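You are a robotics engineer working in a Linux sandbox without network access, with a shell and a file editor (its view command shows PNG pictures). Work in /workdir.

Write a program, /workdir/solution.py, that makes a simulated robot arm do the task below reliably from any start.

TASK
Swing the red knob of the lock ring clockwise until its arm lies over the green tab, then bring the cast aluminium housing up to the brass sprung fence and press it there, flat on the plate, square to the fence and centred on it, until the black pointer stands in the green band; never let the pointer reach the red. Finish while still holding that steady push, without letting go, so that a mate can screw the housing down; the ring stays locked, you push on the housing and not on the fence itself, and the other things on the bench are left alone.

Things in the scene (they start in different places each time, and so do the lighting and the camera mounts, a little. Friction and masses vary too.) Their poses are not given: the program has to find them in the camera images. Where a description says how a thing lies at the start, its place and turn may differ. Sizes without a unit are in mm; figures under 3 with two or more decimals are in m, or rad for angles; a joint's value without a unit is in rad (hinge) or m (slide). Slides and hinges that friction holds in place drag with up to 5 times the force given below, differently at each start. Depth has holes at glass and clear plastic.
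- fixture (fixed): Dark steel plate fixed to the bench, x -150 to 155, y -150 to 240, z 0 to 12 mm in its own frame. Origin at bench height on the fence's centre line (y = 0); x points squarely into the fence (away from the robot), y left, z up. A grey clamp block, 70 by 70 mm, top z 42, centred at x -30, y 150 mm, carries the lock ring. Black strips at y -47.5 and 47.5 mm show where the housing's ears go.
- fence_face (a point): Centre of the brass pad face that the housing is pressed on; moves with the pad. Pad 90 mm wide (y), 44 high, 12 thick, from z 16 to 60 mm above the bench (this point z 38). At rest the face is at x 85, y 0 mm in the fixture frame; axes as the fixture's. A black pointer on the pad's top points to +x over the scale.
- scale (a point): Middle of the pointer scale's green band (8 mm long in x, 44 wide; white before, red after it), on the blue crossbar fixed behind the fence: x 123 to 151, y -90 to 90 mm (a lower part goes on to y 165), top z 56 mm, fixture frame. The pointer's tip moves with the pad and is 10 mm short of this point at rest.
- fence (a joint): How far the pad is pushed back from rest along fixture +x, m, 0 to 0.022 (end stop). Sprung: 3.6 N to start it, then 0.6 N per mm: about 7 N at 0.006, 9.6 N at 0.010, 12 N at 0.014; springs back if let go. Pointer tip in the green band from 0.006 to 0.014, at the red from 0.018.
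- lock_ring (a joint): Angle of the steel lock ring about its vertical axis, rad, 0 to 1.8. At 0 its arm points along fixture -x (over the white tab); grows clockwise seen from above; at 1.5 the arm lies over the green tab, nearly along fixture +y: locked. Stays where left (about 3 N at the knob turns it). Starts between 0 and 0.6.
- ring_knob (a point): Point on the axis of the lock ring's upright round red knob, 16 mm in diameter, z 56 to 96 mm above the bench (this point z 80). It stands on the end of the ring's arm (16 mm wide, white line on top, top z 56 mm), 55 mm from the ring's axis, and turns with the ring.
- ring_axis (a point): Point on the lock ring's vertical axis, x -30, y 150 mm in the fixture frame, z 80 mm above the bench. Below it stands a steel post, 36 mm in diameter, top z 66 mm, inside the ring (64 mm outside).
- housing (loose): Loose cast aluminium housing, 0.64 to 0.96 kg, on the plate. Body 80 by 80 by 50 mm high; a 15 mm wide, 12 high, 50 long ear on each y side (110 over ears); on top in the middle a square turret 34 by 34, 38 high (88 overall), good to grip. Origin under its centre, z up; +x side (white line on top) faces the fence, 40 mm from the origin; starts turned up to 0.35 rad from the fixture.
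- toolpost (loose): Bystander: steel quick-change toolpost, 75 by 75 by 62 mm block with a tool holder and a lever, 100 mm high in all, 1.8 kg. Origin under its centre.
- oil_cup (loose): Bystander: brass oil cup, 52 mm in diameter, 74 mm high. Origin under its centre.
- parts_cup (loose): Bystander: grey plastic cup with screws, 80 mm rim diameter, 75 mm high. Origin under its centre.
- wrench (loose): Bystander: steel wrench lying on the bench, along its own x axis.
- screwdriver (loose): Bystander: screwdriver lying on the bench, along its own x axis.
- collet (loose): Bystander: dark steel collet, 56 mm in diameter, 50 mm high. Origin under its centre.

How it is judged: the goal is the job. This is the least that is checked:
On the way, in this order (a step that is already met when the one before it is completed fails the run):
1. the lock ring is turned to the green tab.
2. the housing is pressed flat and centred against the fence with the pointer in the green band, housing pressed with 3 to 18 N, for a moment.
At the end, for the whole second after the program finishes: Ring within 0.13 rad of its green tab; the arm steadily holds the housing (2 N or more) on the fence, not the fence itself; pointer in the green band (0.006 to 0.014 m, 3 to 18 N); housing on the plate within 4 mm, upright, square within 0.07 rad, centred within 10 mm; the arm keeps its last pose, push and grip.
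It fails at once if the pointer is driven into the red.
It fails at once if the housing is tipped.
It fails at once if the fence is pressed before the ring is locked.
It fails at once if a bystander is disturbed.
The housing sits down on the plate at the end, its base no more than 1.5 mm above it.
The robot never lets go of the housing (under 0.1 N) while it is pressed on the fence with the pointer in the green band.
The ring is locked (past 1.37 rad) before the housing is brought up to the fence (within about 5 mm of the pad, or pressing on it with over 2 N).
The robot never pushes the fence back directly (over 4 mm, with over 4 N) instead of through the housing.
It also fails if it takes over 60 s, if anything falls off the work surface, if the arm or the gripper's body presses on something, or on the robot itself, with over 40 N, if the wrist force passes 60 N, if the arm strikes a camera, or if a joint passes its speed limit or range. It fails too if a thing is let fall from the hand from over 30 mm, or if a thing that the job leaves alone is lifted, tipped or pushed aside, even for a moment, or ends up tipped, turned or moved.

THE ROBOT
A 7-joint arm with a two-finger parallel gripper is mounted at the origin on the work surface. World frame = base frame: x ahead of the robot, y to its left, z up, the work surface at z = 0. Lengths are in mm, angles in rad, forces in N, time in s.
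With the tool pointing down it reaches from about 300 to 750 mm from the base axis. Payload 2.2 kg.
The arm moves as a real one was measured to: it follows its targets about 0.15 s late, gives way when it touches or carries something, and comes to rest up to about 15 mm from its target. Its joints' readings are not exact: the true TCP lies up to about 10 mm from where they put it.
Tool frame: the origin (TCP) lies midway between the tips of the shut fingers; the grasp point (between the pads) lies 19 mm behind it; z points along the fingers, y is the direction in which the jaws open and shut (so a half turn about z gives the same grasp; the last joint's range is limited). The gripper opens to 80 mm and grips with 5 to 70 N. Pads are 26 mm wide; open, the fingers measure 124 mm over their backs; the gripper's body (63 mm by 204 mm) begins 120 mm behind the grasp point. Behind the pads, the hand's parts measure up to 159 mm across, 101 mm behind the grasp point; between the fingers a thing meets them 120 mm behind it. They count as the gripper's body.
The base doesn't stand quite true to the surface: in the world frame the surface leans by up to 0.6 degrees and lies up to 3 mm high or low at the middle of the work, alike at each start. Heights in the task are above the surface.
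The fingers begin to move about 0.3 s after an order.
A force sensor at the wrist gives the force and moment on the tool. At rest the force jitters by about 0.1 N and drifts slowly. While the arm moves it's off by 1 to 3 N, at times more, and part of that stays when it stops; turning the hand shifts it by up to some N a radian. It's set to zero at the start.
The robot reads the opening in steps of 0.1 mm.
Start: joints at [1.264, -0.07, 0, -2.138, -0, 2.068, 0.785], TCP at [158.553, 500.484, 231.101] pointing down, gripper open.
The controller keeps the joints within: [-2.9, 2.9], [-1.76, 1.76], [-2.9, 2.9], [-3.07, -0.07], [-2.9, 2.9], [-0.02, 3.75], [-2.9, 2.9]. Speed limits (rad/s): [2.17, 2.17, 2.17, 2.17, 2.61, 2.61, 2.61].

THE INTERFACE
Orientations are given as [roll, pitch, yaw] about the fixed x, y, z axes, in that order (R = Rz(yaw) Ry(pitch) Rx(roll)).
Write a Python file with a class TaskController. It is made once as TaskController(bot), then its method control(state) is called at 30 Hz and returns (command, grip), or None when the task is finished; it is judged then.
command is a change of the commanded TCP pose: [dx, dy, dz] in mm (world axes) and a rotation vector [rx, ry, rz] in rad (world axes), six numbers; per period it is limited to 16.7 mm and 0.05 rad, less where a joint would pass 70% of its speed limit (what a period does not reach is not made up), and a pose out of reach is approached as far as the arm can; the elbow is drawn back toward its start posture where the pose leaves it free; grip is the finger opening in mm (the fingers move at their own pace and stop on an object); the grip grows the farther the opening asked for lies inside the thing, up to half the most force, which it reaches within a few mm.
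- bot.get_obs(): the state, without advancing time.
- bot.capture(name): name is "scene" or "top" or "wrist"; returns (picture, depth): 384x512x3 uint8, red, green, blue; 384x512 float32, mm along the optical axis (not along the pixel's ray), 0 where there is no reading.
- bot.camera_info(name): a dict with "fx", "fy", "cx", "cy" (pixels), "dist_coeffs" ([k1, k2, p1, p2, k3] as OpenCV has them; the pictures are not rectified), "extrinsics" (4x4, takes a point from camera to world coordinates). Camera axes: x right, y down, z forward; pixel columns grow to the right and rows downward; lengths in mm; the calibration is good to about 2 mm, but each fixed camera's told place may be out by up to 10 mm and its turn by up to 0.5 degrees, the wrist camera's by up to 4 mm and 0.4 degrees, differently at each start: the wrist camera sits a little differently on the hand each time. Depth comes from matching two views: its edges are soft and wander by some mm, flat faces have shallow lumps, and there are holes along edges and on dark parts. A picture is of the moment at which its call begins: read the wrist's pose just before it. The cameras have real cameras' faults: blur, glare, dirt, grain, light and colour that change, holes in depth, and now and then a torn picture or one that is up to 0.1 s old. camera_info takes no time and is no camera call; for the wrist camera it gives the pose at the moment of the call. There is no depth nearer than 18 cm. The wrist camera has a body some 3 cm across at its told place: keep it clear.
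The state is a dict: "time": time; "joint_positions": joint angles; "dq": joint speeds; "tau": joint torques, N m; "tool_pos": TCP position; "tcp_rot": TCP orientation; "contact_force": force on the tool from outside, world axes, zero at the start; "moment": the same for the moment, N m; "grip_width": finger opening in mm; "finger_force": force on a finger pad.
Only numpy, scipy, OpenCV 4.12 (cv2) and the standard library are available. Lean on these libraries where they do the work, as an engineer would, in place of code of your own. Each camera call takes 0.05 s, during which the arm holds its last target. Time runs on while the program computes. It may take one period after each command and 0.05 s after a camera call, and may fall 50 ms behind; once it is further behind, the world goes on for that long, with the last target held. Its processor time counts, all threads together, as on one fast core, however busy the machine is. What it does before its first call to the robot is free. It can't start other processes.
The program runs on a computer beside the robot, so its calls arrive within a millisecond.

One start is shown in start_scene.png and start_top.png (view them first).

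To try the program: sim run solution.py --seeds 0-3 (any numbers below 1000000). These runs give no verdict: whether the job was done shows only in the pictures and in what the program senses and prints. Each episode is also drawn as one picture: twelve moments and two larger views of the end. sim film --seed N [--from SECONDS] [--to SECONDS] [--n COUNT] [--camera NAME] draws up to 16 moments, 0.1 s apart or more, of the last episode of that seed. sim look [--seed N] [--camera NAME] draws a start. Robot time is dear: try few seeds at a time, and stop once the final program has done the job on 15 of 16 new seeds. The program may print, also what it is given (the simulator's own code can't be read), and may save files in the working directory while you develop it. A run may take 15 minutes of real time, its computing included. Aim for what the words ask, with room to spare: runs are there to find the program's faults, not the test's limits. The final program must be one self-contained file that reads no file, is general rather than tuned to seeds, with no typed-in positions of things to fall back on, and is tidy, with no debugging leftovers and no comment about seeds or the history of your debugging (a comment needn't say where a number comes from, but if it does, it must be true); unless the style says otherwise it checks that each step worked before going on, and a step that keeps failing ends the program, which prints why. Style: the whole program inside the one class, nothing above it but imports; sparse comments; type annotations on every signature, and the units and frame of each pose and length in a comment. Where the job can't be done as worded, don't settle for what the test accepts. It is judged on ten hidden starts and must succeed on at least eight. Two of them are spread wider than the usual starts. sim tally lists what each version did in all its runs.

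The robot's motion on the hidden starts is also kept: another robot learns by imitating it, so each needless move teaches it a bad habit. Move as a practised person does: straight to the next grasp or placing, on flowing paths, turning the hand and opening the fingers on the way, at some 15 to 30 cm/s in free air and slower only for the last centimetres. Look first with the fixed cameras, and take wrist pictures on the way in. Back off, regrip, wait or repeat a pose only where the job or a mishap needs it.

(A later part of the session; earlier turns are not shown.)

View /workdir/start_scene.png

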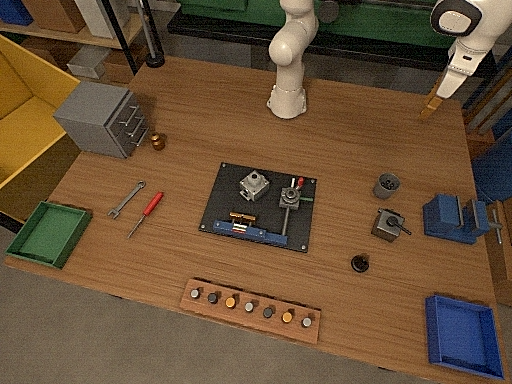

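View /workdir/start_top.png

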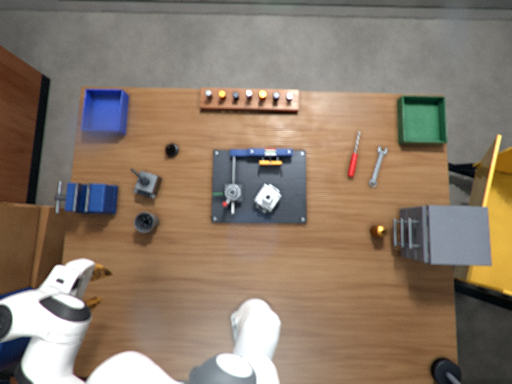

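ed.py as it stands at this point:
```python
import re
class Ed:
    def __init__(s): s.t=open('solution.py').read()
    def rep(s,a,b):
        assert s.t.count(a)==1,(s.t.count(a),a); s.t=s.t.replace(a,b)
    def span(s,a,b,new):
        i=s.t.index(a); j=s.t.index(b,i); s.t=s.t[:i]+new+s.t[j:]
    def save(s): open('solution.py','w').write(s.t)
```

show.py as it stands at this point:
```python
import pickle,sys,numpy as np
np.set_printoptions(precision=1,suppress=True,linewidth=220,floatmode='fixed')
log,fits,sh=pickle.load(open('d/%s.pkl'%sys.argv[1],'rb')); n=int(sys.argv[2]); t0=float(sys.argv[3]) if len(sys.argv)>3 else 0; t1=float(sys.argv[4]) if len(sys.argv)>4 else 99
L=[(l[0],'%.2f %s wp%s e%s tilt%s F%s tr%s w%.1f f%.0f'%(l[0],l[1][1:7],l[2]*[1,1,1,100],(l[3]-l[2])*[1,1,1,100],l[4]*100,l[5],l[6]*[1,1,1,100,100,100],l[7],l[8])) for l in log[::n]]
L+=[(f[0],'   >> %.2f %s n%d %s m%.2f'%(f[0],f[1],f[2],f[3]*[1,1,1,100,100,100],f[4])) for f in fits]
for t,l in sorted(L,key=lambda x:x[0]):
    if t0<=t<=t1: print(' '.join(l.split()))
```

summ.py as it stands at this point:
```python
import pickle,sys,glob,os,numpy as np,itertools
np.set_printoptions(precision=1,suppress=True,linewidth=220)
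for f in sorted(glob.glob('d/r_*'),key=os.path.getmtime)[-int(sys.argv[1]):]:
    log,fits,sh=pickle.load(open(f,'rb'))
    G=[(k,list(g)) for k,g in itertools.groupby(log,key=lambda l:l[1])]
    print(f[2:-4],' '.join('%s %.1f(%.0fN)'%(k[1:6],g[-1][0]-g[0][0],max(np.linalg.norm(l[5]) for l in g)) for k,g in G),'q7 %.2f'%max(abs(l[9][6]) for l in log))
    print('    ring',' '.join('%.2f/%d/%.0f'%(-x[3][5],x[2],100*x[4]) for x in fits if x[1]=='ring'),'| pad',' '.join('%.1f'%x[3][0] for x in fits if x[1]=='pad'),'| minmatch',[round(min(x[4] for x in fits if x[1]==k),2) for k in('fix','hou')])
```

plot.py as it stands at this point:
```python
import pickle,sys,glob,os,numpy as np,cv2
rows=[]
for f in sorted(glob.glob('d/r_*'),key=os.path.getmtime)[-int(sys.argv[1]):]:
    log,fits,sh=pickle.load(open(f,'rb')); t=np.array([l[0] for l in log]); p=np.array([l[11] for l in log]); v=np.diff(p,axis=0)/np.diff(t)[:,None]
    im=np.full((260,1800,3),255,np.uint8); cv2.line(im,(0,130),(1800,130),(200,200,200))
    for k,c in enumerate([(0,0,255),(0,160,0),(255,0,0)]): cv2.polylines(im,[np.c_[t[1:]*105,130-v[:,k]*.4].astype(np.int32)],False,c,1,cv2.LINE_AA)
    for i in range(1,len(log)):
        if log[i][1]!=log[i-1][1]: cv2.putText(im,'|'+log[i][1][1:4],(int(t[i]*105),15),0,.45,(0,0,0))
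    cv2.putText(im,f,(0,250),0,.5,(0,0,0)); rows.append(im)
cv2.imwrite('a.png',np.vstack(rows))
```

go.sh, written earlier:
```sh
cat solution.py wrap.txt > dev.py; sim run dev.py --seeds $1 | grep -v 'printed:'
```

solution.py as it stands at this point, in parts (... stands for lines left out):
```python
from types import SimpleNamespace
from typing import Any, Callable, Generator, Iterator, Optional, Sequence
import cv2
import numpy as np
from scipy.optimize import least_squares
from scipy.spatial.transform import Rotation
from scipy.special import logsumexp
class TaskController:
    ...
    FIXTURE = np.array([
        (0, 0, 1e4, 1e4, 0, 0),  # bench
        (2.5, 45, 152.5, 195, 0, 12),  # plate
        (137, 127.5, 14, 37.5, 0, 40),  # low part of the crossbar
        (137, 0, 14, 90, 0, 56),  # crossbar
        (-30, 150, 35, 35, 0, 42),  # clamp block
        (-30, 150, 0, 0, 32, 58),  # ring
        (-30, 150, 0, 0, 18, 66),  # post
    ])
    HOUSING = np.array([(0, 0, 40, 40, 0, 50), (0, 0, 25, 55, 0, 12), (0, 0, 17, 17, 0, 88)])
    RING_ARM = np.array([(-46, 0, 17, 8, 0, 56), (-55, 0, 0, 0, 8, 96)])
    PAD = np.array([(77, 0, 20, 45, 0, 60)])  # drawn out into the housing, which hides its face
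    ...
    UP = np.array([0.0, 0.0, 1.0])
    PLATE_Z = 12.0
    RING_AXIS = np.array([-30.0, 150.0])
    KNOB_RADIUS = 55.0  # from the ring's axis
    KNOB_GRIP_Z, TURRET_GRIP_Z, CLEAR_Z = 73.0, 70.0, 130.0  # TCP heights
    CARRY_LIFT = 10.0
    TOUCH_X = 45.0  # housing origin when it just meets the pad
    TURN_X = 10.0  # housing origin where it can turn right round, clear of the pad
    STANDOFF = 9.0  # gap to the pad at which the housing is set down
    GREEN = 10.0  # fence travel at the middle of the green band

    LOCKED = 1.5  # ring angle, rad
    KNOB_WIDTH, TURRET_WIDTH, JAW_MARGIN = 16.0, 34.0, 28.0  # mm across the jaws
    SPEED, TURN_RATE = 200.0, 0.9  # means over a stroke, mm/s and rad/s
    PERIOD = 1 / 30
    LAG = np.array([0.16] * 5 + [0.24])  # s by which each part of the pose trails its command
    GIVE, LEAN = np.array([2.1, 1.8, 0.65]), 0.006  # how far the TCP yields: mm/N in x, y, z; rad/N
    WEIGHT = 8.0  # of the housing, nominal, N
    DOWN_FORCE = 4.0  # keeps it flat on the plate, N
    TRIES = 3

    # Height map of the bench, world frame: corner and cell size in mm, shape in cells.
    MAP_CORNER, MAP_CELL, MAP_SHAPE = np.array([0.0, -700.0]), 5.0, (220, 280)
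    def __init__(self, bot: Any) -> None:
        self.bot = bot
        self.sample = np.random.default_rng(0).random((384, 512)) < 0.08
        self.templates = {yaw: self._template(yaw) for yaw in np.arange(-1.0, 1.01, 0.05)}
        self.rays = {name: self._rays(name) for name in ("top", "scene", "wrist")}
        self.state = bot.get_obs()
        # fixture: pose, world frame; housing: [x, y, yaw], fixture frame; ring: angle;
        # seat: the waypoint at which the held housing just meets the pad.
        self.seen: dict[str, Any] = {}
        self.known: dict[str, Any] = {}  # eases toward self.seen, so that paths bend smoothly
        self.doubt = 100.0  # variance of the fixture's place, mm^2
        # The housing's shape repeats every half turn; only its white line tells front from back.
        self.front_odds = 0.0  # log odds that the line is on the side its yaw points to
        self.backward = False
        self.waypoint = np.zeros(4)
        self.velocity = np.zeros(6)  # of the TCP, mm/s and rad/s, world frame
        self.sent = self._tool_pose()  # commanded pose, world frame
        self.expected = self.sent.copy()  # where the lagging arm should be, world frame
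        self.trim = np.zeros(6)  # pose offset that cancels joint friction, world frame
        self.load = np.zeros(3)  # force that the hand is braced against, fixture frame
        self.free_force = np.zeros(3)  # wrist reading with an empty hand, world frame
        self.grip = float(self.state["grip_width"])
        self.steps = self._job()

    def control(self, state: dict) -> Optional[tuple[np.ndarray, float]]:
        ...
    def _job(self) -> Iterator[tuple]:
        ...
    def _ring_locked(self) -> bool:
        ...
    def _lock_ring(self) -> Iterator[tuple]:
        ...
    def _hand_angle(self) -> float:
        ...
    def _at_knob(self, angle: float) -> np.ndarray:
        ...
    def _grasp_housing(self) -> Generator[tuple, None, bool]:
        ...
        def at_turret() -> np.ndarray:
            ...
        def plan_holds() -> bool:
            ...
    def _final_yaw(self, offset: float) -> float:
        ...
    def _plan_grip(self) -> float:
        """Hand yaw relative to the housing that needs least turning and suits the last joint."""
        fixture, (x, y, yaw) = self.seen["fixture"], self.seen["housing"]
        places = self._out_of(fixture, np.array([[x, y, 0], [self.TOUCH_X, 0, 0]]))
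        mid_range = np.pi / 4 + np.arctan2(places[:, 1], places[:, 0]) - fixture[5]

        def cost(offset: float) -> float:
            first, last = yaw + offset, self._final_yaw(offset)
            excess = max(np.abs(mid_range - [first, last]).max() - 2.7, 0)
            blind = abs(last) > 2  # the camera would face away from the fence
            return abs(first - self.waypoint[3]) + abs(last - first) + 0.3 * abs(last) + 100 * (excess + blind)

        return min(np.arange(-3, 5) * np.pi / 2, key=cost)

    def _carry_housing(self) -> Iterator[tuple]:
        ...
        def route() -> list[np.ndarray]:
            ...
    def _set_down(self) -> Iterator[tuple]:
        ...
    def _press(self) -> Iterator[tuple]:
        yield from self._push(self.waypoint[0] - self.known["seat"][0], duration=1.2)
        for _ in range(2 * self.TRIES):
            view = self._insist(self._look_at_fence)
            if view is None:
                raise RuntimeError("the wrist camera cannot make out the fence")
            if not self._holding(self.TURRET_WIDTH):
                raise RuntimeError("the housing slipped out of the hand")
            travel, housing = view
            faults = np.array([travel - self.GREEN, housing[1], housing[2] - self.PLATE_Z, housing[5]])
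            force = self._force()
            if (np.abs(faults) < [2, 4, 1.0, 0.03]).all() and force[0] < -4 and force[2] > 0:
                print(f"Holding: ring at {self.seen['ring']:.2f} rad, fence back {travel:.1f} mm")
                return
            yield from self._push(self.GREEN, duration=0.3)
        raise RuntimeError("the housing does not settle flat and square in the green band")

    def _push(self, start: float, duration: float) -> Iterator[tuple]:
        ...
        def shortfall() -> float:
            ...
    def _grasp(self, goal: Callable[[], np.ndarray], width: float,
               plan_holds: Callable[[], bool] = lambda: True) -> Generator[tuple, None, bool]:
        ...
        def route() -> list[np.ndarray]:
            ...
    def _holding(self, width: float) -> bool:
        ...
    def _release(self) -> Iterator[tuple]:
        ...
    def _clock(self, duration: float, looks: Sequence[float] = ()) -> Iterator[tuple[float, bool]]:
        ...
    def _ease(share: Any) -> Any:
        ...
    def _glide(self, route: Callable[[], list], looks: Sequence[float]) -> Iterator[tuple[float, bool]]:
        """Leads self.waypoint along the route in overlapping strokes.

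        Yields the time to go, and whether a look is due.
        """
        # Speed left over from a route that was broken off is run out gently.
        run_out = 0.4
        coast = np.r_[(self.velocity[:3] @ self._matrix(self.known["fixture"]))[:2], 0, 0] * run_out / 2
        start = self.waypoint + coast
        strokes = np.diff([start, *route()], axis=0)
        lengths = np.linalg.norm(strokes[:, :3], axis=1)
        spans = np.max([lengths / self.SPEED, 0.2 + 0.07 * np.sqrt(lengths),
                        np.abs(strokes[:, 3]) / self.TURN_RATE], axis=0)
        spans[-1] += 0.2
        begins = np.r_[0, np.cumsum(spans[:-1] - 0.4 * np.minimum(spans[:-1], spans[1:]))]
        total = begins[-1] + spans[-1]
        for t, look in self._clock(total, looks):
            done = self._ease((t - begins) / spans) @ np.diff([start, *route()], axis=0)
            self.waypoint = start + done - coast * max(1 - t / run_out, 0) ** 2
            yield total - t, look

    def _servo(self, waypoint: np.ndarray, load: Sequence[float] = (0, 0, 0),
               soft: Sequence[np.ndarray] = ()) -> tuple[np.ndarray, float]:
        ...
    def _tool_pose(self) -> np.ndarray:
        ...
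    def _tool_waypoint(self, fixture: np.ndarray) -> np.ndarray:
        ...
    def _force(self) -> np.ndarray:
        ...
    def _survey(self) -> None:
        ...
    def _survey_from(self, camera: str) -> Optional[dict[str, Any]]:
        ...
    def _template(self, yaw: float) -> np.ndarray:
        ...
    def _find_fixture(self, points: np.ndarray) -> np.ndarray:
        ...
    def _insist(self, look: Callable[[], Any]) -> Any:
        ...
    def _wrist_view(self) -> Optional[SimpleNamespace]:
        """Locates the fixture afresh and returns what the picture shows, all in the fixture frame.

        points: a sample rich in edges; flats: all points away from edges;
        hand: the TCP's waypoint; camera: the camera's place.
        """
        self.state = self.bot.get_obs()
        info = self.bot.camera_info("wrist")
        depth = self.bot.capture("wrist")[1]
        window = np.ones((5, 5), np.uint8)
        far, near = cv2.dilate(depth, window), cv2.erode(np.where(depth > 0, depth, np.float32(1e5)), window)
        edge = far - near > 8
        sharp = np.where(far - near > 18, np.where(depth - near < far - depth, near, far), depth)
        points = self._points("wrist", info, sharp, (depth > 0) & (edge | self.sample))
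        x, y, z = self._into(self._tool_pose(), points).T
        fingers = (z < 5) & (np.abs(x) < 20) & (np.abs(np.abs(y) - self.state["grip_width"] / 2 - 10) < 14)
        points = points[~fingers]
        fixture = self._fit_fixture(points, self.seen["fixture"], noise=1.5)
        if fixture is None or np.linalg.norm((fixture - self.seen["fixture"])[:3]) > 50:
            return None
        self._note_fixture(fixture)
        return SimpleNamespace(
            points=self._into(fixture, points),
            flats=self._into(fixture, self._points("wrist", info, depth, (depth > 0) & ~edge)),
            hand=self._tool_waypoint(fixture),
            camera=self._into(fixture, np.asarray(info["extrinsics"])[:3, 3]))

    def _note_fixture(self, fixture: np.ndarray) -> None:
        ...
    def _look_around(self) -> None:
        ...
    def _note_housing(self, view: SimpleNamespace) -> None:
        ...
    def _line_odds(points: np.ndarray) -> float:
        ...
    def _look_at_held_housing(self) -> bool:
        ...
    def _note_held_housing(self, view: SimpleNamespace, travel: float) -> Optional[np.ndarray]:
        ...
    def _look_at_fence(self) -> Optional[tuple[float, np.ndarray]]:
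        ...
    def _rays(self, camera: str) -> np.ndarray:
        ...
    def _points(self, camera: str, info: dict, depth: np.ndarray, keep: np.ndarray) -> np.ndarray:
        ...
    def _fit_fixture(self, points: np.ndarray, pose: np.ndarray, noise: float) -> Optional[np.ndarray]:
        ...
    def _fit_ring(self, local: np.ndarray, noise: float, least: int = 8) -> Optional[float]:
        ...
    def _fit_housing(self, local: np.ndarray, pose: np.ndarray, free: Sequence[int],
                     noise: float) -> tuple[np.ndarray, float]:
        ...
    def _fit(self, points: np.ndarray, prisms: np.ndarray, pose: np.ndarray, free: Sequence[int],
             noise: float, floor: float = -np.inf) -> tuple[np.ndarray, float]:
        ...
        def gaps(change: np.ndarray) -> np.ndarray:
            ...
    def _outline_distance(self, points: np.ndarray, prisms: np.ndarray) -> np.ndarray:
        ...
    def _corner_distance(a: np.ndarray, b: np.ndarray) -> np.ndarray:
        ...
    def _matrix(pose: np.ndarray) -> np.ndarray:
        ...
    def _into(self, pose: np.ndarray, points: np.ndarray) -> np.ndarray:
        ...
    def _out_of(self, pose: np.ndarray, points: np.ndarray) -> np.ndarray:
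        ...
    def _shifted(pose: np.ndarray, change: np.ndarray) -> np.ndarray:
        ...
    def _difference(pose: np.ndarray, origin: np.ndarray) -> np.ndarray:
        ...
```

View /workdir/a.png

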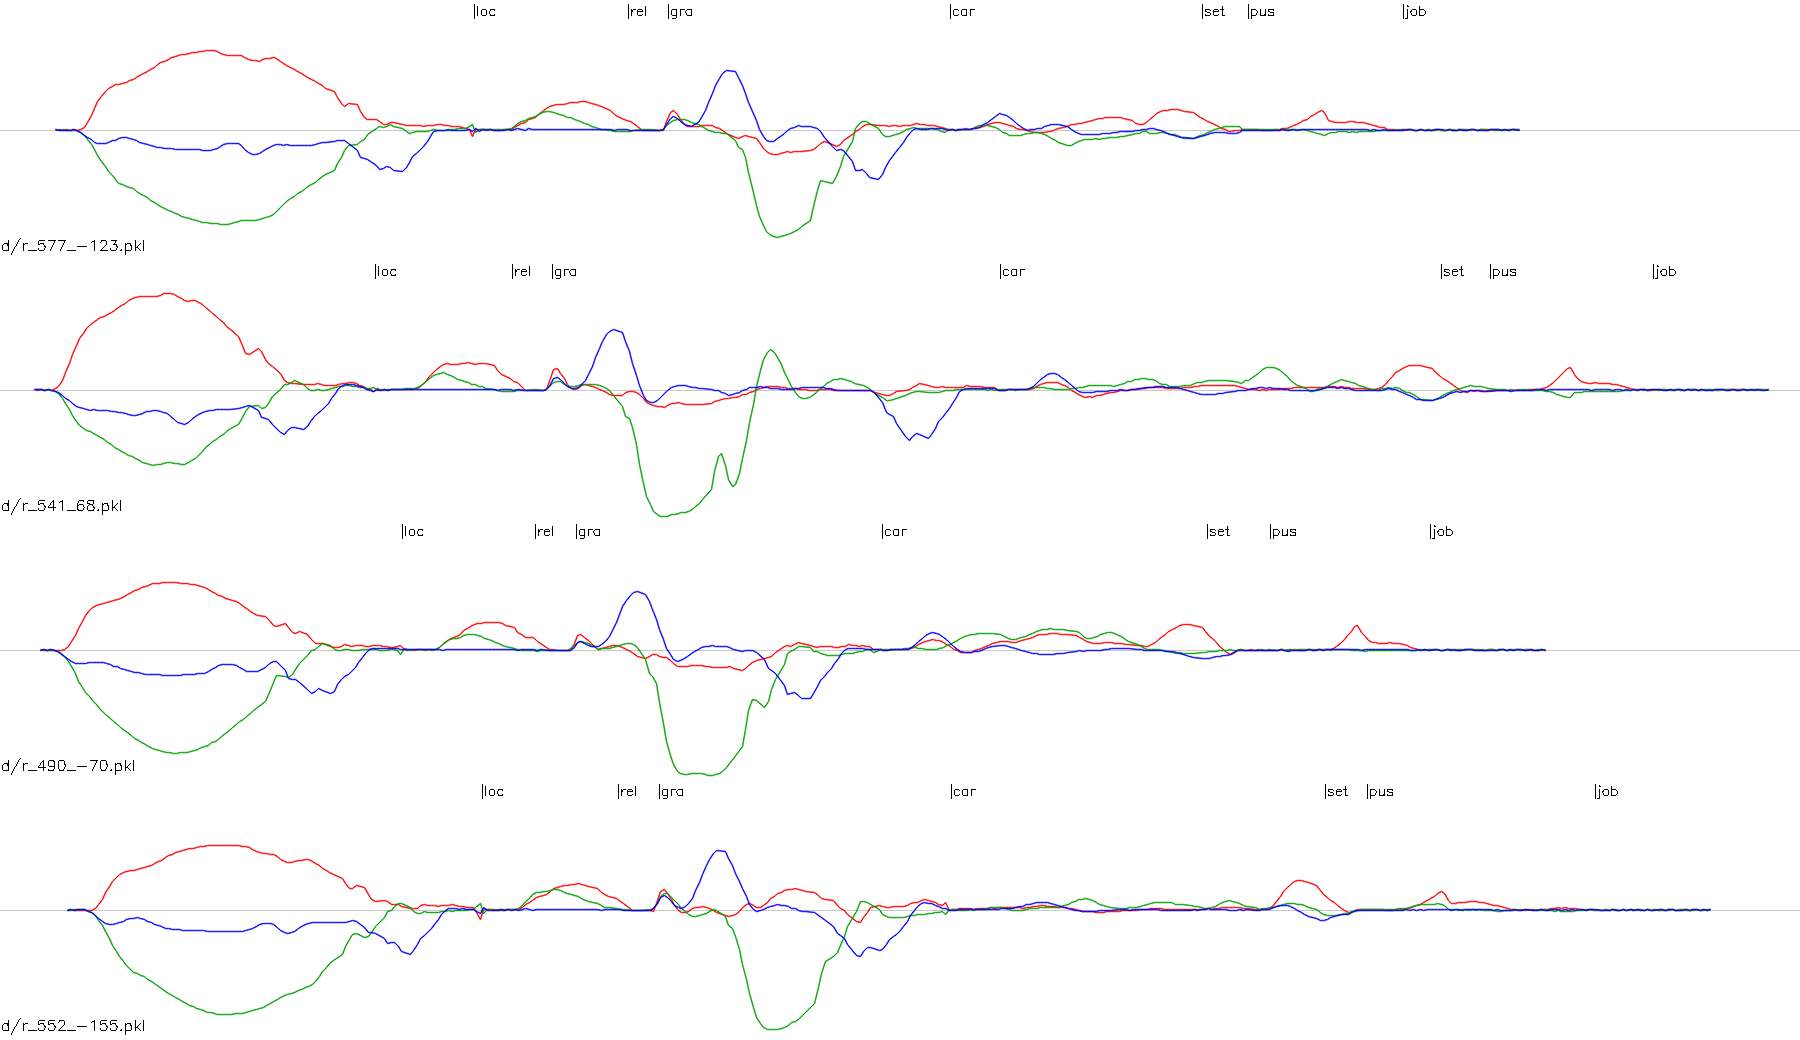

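```bash
cd /workdir; python3 - <<'E'
from ed import Ed
e=Ed()
e.span("        # Speed left over","        strokes =","        start, coast = self.waypoint + self.coast, self.coast\n")
e.rep('''coast * max(1 - t / run_out, 0) ** 2
''','''coast * max(1 - t / 0.3, 0) ** 2
            ahead = self._ease((t + 0.25 - begins) / spans) - self._ease((t - begins) / spans)
            self.coast = (ahead @ strokes) * [1, 1, 0, 0]
''')
e.rep("        self.velocity = np.zeros(6)  # of","        self.coast = np.zeros(4)  # waypoint change that ends a broken-off route gently\n        self.velocity = np.zeros(6)  # of")
e.save()
E
python3 show.py r_552_-155 4 10.8 15.3 | cut -c1-110; sed -n 228,392p solution.py
```

```text
10.82 carry_ wp[ 5.2 -12.4 80.0 -49.6] e[-0.6 -4.0 0.3 38.6] tilt[ 0.1 -0.1] F[ 0.6 -0.4 -7.7] tr[-4.9 -3.4 7.
10.96 carry_ wp[ 6.0 -10.6 80.0 -67.9] e[-1.2 -4.2 0.5 39.1] tilt[-0.0 -0.3] F[ 0.2 0.1 -6.7] tr[-4.9 -2.7 7.0
11.09 carry_ wp[ 6.8 -8.9 80.0 -85.4] e[-1.4 -3.6 0.6 37.6] tilt[-0.2 -0.5] F[ 0.6 -1.3 -6.6] tr[-4.7 -2.1 6.7
11.22 carry_ wp[ 7.5 -7.2 80.0 -101.7] e[-1.9 -3.1 0.5 34.5] tilt[-0.3 -0.7] F[ 0.3 -1.0 -7.0] tr[-4.3 -1.6 6.
>> 11.26 fix n17214 [ 557.2 -159.0 2.8 -1.8 -2.2 4.4] m0.70
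>> 11.26 hou n3416 [ 4.0 -7.8 18.7 0.0 0.0 84.7] m0.70
11.41 carry_ wp[ 8.4 -5.2 80.0 -121.4] e[-3.6 -3.4 0.3 30.3] tilt[-0.4 -0.9] F[ 0.1 -0.1 -6.2] tr[-3.7 -1.2 6.
11.54 carry_ wp[ 8.9 -4.0 80.0 -133.4] e[-4.1 -4.0 0.4 27.6] tilt[-0.5 -1.1] F[-0.3 -0.9 -6.7] tr[-2.7 -0.5 6.
11.68 carry_ wp[ 9.4 -3.0 80.0 -143.2] e[-3.9 -3.0 0.6 22.1] tilt[-0.4 -0.9] F[-0.3 -0.8 -6.9] tr[-1.5 0.3 5.8
11.81 carry_ wp[ 9.7 -2.3 80.0 -150.5] e[-3.3 -1.2 0.6 17.6] tilt[-0.2 -0.4] F[ 0.2 -0.8 -6.1] tr[-0.4 0.6 5.5
>> 11.88 fix n16524 [ 558.8 -158.0 2.9 -1.8 -2.3 3.9] m0.76
>> 11.88 hou n3458 [ 6.1 -1.9 18.9 0.0 0.0 19.3] m0.71
11.99 carry_ wp[ 13.7 -1.7 79.6 -156.2] e[-7.8 -1.1 0.9 11.6] tilt[-0.1 0.0] F[ 0.2 -0.6 -6.8] tr[ 0.7 0.5 5.2
12.12 carry_ wp[ 19.6 -1.6 79.0 -157.1] e[-13.6 -0.8 1.7 7.4] tilt[0.1 0.2] F[-0.5 -1.0 -7.1] tr[ 2.6 0.6 4.8 
12.26 carry_ wp[ 26.2 -1.6 78.4 -157.1] e[-15.0 0.6 3.7 4.3] tilt[0.6 0.0] F[-0.7 -1.2 -6.7] tr[ 4.8 0.5 3.8 1
12.39 carry_ wp[ 31.7 -1.6 77.8 -157.1] e[-11.1 2.2 4.2 3.4] tilt[ 1.0 -0.2] F[ 0.7 -0.2 -7.1] tr[ 6.2 -0.0 2.
>> 12.46 fix n14843 [ 559.3 -158.2 2.9 -1.8 -2.3 3.8] m0.74
>> 12.46 hou n3404 [26.4 2.8 19.6 0.0 0.0 3.4] m0.70
12.57 carry_ wp[ 34.3 -1.5 77.5 -157.1] e[-2.6 2.5 0.6 3.0] tilt[ 0.7 -0.5] F[ 0.7 -0.7 -7.1] tr[ 6.2 -0.9 1.9
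12.71 set_do wp[ 34.1 -1.5 75.1 -157.1] e[1.1 0.7 0.1 2.7] tilt[ 0.3 -0.5] F[-1.2 -0.2 -7.9] tr[ 5.1 -1.4 2.4 
12.84 set_do wp[ 34.1 -1.5 72.7 -157.1] e[ 1.3 -0.7 0.9 2.1] tilt[ 0.0 -0.2] F[-0.9 -0.1 -7.7] tr[ 4.1 -1.4 3.
12.97 set_do wp[ 34.1 -1.5 70.3 -157.1] e[ 1.1 -0.9 3.0 1.4] tilt[0.0 0.1] F[-1.7 -0.4 -5.0] tr[ 3.5 -1.0 3.2 
>> 13.01 fix n14211 [ 559.2 -158.3 2.6 -1.9 -2.3 4.0] m0.73
>> 13.01 hou n3121 [36.8 -1.0 12.2 0.0 0.0 1.1] m0.70
13.16 push wp[ 35.3 -1.4 70.3 -157.1] e[ 0.1 -0.8 3.1 0.6] tilt[0.1 0.5] F[-1.7 -0.8 -1.7] tr[ 2.9 -0.8 2.1 2.
13.29 push wp[ 37.3 -1.4 70.3 -157.1] e[-2.0 -0.6 3.0 0.2] tilt[0.2 0.7] F[-2.1 -1.8 2.4] tr[ 2.7 -0.5 1.6 1.7
13.43 push wp[ 40.1 -1.3 70.3 -157.1] e[-4.5 -0.1 2.9 -0.2] tilt[0.3 0.9] F[-2.5 -2.3 2.8] tr[ 3.1 -0.4 1.4 1.
13.56 push wp[ 43.4 -1.3 70.3 -157.1] e[-5.9 1.4 2.9 -0.4] tilt[0.4 1.0] F[-3.1 -2.1 3.4] tr[ 3.9 -0.7 1.3 1.0
13.69 push wp[ 46.6 -1.3 70.3 -157.1] e[-5.0 3.1 3.0 -0.4] tilt[0.7 0.9] F[-3.9 -0.9 2.9] tr[ 4.5 -1.5 1.2 0.7
13.82 push wp[ 49.6 -1.3 70.3 -157.1] e[-3.7 3.8 3.0 -0.5] tilt[0.8 0.8] F[-8.8 -0.1 6.4] tr[ 4.5 -2.8 1.5 0.3
13.96 push wp[ 51.8 -1.3 70.3 -157.1] e[-3.5 3.7 3.0 -0.4] tilt[0.8 0.9] F[-10.5 1.0 5.8] tr[ 4.7 -4.2 1.8 -0.
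14.09 push wp[ 53.1 -1.3 70.3 -157.1] e[-2.1 3.7 3.0 -0.4] tilt[0.8 0.9] F[-11.8 1.0 6.4] tr[ 4.8 -5.6 2.1 -0.
14.22 push wp[ 53.3 -1.3 70.3 -157.1] e[-0.3 3.4 3.0 -0.3] tilt[0.6 0.8] F[-13.0 1.9 6.6] tr[ 4.8 -6.3 2.3 -0.
14.36 push wp[ 53.3 -1.3 70.3 -157.1] e[ 0.6 3.1 2.9 -0.3] tilt[0.4 0.7] F[-13.1 2.0 6.8] tr[ 4.8 -6.3 2.3 -0.
14.49 push wp[ 53.3 -1.3 70.3 -157.1] e[ 0.7 3.1 2.9 -0.3] tilt[0.4 0.8] F[-13.5 2.0 7.2] tr[ 4.8 -6.3 2.3 -0.
>> 14.53 fix n13505 [ 559.9 -159.2 2.5 -1.8 -2.4 3.6] m0.74
>> 14.53 pad n1076 [8.7 0.0 0.0 0.0 0.0 0.0] m0.89
>> 14.53 hou n2885 [53.7 4.2 12.0 0.0 0.0 0.0] m0.69
14.68 push wp[ 54.1 -1.3 70.3 -157.1] e[-0.5 3.8 3.0 -0.1] tilt[0.3 0.7] F[-13.6 2.2 7.2] tr[ 4.7 -6.5 2.8 -0.
14.81 push wp[ 54.5 -1.2 70.3 -157.1] e[-0.8 3.8 3.0 -0.1] tilt[0.3 0.8] F[-13.5 2.6 6.2] tr[ 4.7 -7.5 3.2 -0.
14.94 push wp[ 54.5 -1.2 70.3 -157.1] e[-0.1 3.4 3.0 -0.1] tilt[0.3 0.7] F[-13.4 2.9 6.2] tr[ 4.7 -7.5 3.2 -0.
15.07 push wp[ 54.5 -1.2 70.3 -157.1] e[ 0.2 3.2 3.0 -0.1] tilt[0.2 0.7] F[-13.5 2.8 6.4] tr[ 4.7 -7.5 3.2 -0.
>> 15.18 fix n13472 [ 559.7 -159.1 2.5 -1.8 -2.4 4.1] m0.73
>> 15.18 pad n1010 [11.0 0.0 0.0 0.0 0.0 0.0] m0.88
>> 15.18 hou n2928 [56.0 3.1 12.0 0.0 0.0 -0.5] m0.70
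15.26 job wp[ 54.5 -1.2 70.3 -157.1] e[ 0.2 3.2 3.0 -0.1] tilt[0.2 0.7] F[-13.5 2.8 6.7] tr[ 4.7 -7.5 3.2 -0.8
            return self.seen["seat"][0] + self.GREEN - self._tool_waypoint(self.seen["fixture"])[0]

        height, direction = self.waypoint[2], np.sign(shortfall())
        for t, _ in self._clock(duration + 1.5):
            travel = start + (self.GREEN - start) * self._ease(t / duration)
            x, y, _, yaw = self.known["seat"]
            if t > duration - 0.2 and direction * shortfall() < 1.0:
                break
            if self._force()[0] < -20:
                raise RuntimeError("the housing jams on its way into the fence")
            spring = np.interp(travel, [-2, 0, self.GREEN], [0, 3.6, 9.6])
            yield self._servo(np.array([x + travel, y, height, yaw]), (-spring, 0, self.DOWN_FORCE),
                              soft=(self.UP,))
        for _ in self._clock(0.3):
            yield np.zeros(6), self.grip
        self.expected, self.velocity = self._tool_pose(), np.zeros(6)

    # ---- Hand ----

    def _grasp(self, goal: Callable[[], np.ndarray], width: float,
               plan_holds: Callable[[], bool] = lambda: True) -> Generator[tuple, None, bool]:
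        """Arcs over to the waypoint, looking on the way in, and grips a thing this wide (mm)."""
        start = self.waypoint
        rise = [np.array([*start[:2], self.CLEAR_Z, start[3]])] if start[2] < self.CLEAR_Z - 10 else []

        def route() -> list[np.ndarray]:
            end = goal()
            return rise + [np.array([*end[:2], self.CLEAR_Z, end[3]]), end]

        opening = width + self.JAW_MARGIN
        looks = (0.6,) * len(rise) + (-0.85, -0.65, -0.45, -0.22)
        for to_go, look in self._glide(route, looks):
            if look:
                self._look_around()
            if self._force()[2] > 15 or not plan_holds():
                self.grip = opening
                return False
            self.grip = opening if to_go > 0.15 else width - 10  # the fingers start late
            yield self._servo(self.waypoint)
        self.free_force = np.array(self.state["contact_force"])
        for _ in self._clock(1.5):
            yield self._servo(goal())
            if self._holding(width) and self.state["finger_force"] > 20:
                return True
        yield from self._release()
        return False

    def _holding(self, width: float) -> bool:
        return abs(self.state["grip_width"] - width) < 6 and self.state["finger_force"] > 5

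    def _release(self) -> Iterator[tuple]:
        held = self.state["grip_width"]
        self.grip = min(held + self.JAW_MARGIN, 80.0)
        for _, look in self._clock(1.5, looks=(0.08, 0.16, 0.24)):
            if look:
                self._look_around()
            yield self._servo(self.waypoint, soft=np.eye(3))  # unloads, so the arm does not spring
            if self.state["grip_width"] > held + 3:
                return
        raise RuntimeError("the fingers do not open")

    # ---- Motion ----

    def _clock(self, duration: float, looks: Sequence[float] = ()) -> Iterator[tuple[float, bool]]:
        """Yields the time, and whether a look is due; negative look times count from the end."""
        start, t = self.state["time"], 0.0
        looks = [look if look > 0 else duration + look for look in looks]
        while t < duration:
            before, t = t, min(self.state["time"] - start + self.PERIOD, duration)
            yield t, any(before < look <= t for look in looks)

    @staticmethod
    def _ease(share: Any) -> Any:
        return 0.5 - 0.5 * np.cos(np.pi * np.clip(share, 0, 1))

    def _glide(self, route: Callable[[], list], looks: Sequence[float]) -> Iterator[tuple[float, bool]]:
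        """Leads self.waypoint along the route in overlapping strokes.

        Yields the time to go, and whether a look is due.
        """
        start, coast = self.waypoint + self.coast, self.coast
        strokes = np.diff([start, *route()], axis=0)
        lengths = np.linalg.norm(strokes[:, :3], axis=1)
        spans = np.max([lengths / self.SPEED, 0.2 + 0.07 * np.sqrt(lengths),
                        np.abs(strokes[:, 3]) / self.TURN_RATE], axis=0)
        spans[-1] += 0.2
        begins = np.r_[0, np.cumsum(spans[:-1] - 0.4 * np.minimum(spans[:-1], spans[1:]))]
        total = begins[-1] + spans[-1]
        for t, look in self._clock(total, looks):
            done = self._ease((t - begins) / spans) @ np.diff([start, *route()], axis=0)
            self.waypoint = start + done - coast * max(1 - t / 0.3, 0) ** 2
            ahead = self._ease((t + 0.25 - begins) / spans) - self._ease((t - begins) / spans)
            self.coast = (ahead @ strokes) * [1, 1, 0, 0]
            yield total - t, look

    def _servo(self, waypoint: np.ndarray, load: Sequence[float] = (0, 0, 0),
               soft: Sequence[np.ndarray] = ()) -> tuple[np.ndarray, float]:
        """One command toward the waypoint, braced against the load expected on the hand.

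        Along the soft axes it keeps that load instead of the place; both are in the fixture frame.
        """
        self.waypoint = waypoint
        self.known = {key: old + 0.25 * (self.seen[key] - old) for key, old in self.known.items()}
        fixture = self.known["fixture"]
        level = Rotation.from_rotvec(fixture[3:])
        target = np.r_[self._out_of(fixture, waypoint[:3]),
                       (level * Rotation.from_euler("xyz", [np.pi, 0, waypoint[3]])).as_rotvec()]

        lead = self._difference(target, self.expected)
        error = self._difference(self.expected, self._tool_pose())
        self.expected = self._shifted(self.expected, lead * self.PERIOD / self.LAG)
        self.velocity = lead / self.LAG
        # The lag is only roughly known, so errors count for less at speed and the trim fades.
        calm = 1 / (1 + (np.linalg.norm(self.velocity[:3]) / 80) ** 2)
        error *= calm
        error[5] /= 1 + (lead[5] / 0.03) ** 2
        for axis in soft:
            direction = level.apply(axis)
            error[:3] += direction * (0.4 * (self._force() - load) @ axis - error[:3] @ direction)
        limit = np.repeat([25.0, 0.1], 3)
        self.trim = np.clip(self.trim + (3 * error - 2 * (1 - calm) * self.trim) * self.PERIOD, -limit, limit)
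        self.load += 0.3 * (load - self.load)
        brace = level.apply([-self.GIVE * self.load, self.LEAN * np.cross(self.UP, self.load)]).ravel()

        command = self._difference(self._shifted(target, self.trim + brace), self.sent)
        command /= max(1.0, np.linalg.norm(command[:3]) / 14, np.linalg.norm(command[3:]) / 0.049)
        self.sent = self._shifted(self.sent, command)
        return command, self.grip

    def _tool_pose(self) -> np.ndarray:
        """Pose of the TCP, world frame."""
        return np.r_[self.state["tool_pos"], Rotation.from_euler("xyz", self.state["tcp_rot"]).as_rotvec()]

    def _tool_waypoint(self, fixture: np.ndarray) -> np.ndarray:
        """The waypoint the TCP is at, given the fixture's pose in the world frame."""
        return np.r_[self._into(fixture, self.state["tool_pos"]), self.state["tcp_rot"][2] - fixture[5]]

    def _force(self) -> np.ndarray:
        """Force on the hand, fixture axes."""
        return (self.state["contact_force"] - self.free_force) @ self._matrix(self.known["fixture"])

    # ---- Fixed cameras ----

    def _survey(self) -> None:
        """Finds everything with the fixed cameras, taking pictures until two of them agree."""
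        sightings: list[dict[str, Any]] = []
        for new in filter(None, map(self._survey_from, ("top", "scene") * self.TRIES)):
            if sightings:
                new["housing"][2] += np.pi * np.round((sightings[0]["housing"] - new["housing"])[2] / np.pi)
            alike = [old for old in sightings if (np.abs(old["housing"] - new["housing"]) < [12, 12, 0.25]).all()]
            if alike:
                break
            sightings.append(new)
        else:
            raise RuntimeError("the fixed cameras do not show the fixture, ring and housing clearly")
        self.seen = {key: (new[key] + alike[0][key]) / 2 for key in new}
        self.seen["housing"][2] -= np.pi * np.round(self.seen["housing"][2] / np.pi)
        self.known = dict(self.seen)
        self.state = self.bot.get_obs()
        self.waypoint = self._tool_waypoint(self.seen["fixture"])

    def _survey_from(self, camera: str) -> Optional[dict[str, Any]]:
        info = self.bot.camera_info(camera)
        depth = self.bot.capture(camera)[1]
        points = self._points(camera, info, depth, depth > 0)
```

```bash
cd /workdir; python3 - <<'E'
from ed import Ed
e=Ed()
e.span("    GIVE, LEAN","    WEIGHT =","""    GIVE = np.array([2.1, 1.1, 0.65])  # TCP's yield along the arm's reach, across it and up, mm/N
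    LEAN = 0.006  # hand's tilt under a sideways force, rad/N
""")
e.rep("        brace = level.apply([-self.GIVE * self.load, self.LEAN * np.cross(self.UP, self.load)]).ravel()\n","""        force, reach = level.apply(self.load), Rotation.from_euler("z", np.arctan2(target[1], target[0]))
        brace = np.r_[reach.apply(-self.GIVE * reach.inv().apply(force)), self.LEAN * np.cross(self.UP, force)]
""")
e.rep("[2, 4, 1.0, 0.03]).all()","self.SEAT_TOLERANCE).all()")
e.rep("    LOCKED = 1.5","    SEAT_TOLERANCE = (2.0, 5.0, 1.0, 0.03)  # fence travel, centring and height in mm; yaw in rad\n    LOCKED = 1.5")
e.rep("        mid_range = np.pi","        # Hand yaw at which the last joint is mid-range, at the grasp and at the fence.\n        mid_range = np.pi")
e.rep("        sharp = np.where","        # Soft depth steps are snapped to whichever side they are closer to.\n        sharp = np.where")
e.save()
E
sh go.sh 11,101 | grep -v drawn; python3 summ.py 2; python3 plot.py 2
```

View /workdir/a.png

```text
seed 11: ran (18.85 s, 0.32 s of it while the program computed)
  peaks (forces smoothed over 0.04 s; joint_speed as a share of its limit): {'wrist_N': 17.56, 'joint_speed': 0.58}
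    Holding: ring at 1.49 rad, fence back 9.5 mm
    r_541_68 T 16.4 after: ('10.0', array([55.04,  2.38, 12.38,  0.  ,  0.  , -0.48])) F [-13.38  -2.27   8.3 ] seat [45.21  1.33 68.93 -1.57] h0 [  7.77 -47.66  -0.02] [1, 2, 2, 2, 2, 2, -1, -7, -11, -19, -17, -18, -18]
seed 101: ran (16.72 s, 0.34 s of it while the program computed)
  peaks (forces smoothed over 0.04 s; joint_speed as a share of its limit): {'wrist_N': 15.18, 'joint_speed': 0.62}
    Holding: ring at 1.51 rad, fence back 10.2 mm
    r_551_-153 T 14.3 after: ('10.0', array([55.01,  1.94, 12.12,  0.  ,  0.  , -0.29])) F [-13.55   1.86   7.82] seat [44.14 -1.37 72.92 -1.57] h0 [ -1.27 -27.7   -0.58] [-4, -6, -11, -12, -13, -19, -27, -34, -43, -54]
2 run
r_551_-153 grasp 4.3(7N) lock_ 1.2(14N) relea 0.4(14N) grasp 2.7(3N) carry 3.5(8N) set_d 0.3(8N) push 1.5(15N) job 1.1(16N) q7 2.05
    ring 0.54/20/70 0.59/40/66 0.58/389/64 0.59/511/63 0.59/523/69 0.59/626/72 1.51/635/72 | pad 10.2 10.0 | minmatch [0.66, 0.56]
r_541_68 grasp 3.6(4N) lock_ 1.3(18N) relea 0.3(17N) grasp 4.7(3N) carry 4.2(7N) set_d 0.4(8N) push 1.5(15N) job 1.1(16N) q7 2.66
    ring 0.51/28/78 0.57/43/75 0.60/454/69 0.60/485/72 0.57/595/73 1.49/633/72 | pad 9.5 10.0 | minmatch [0.65, 0.58]
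```

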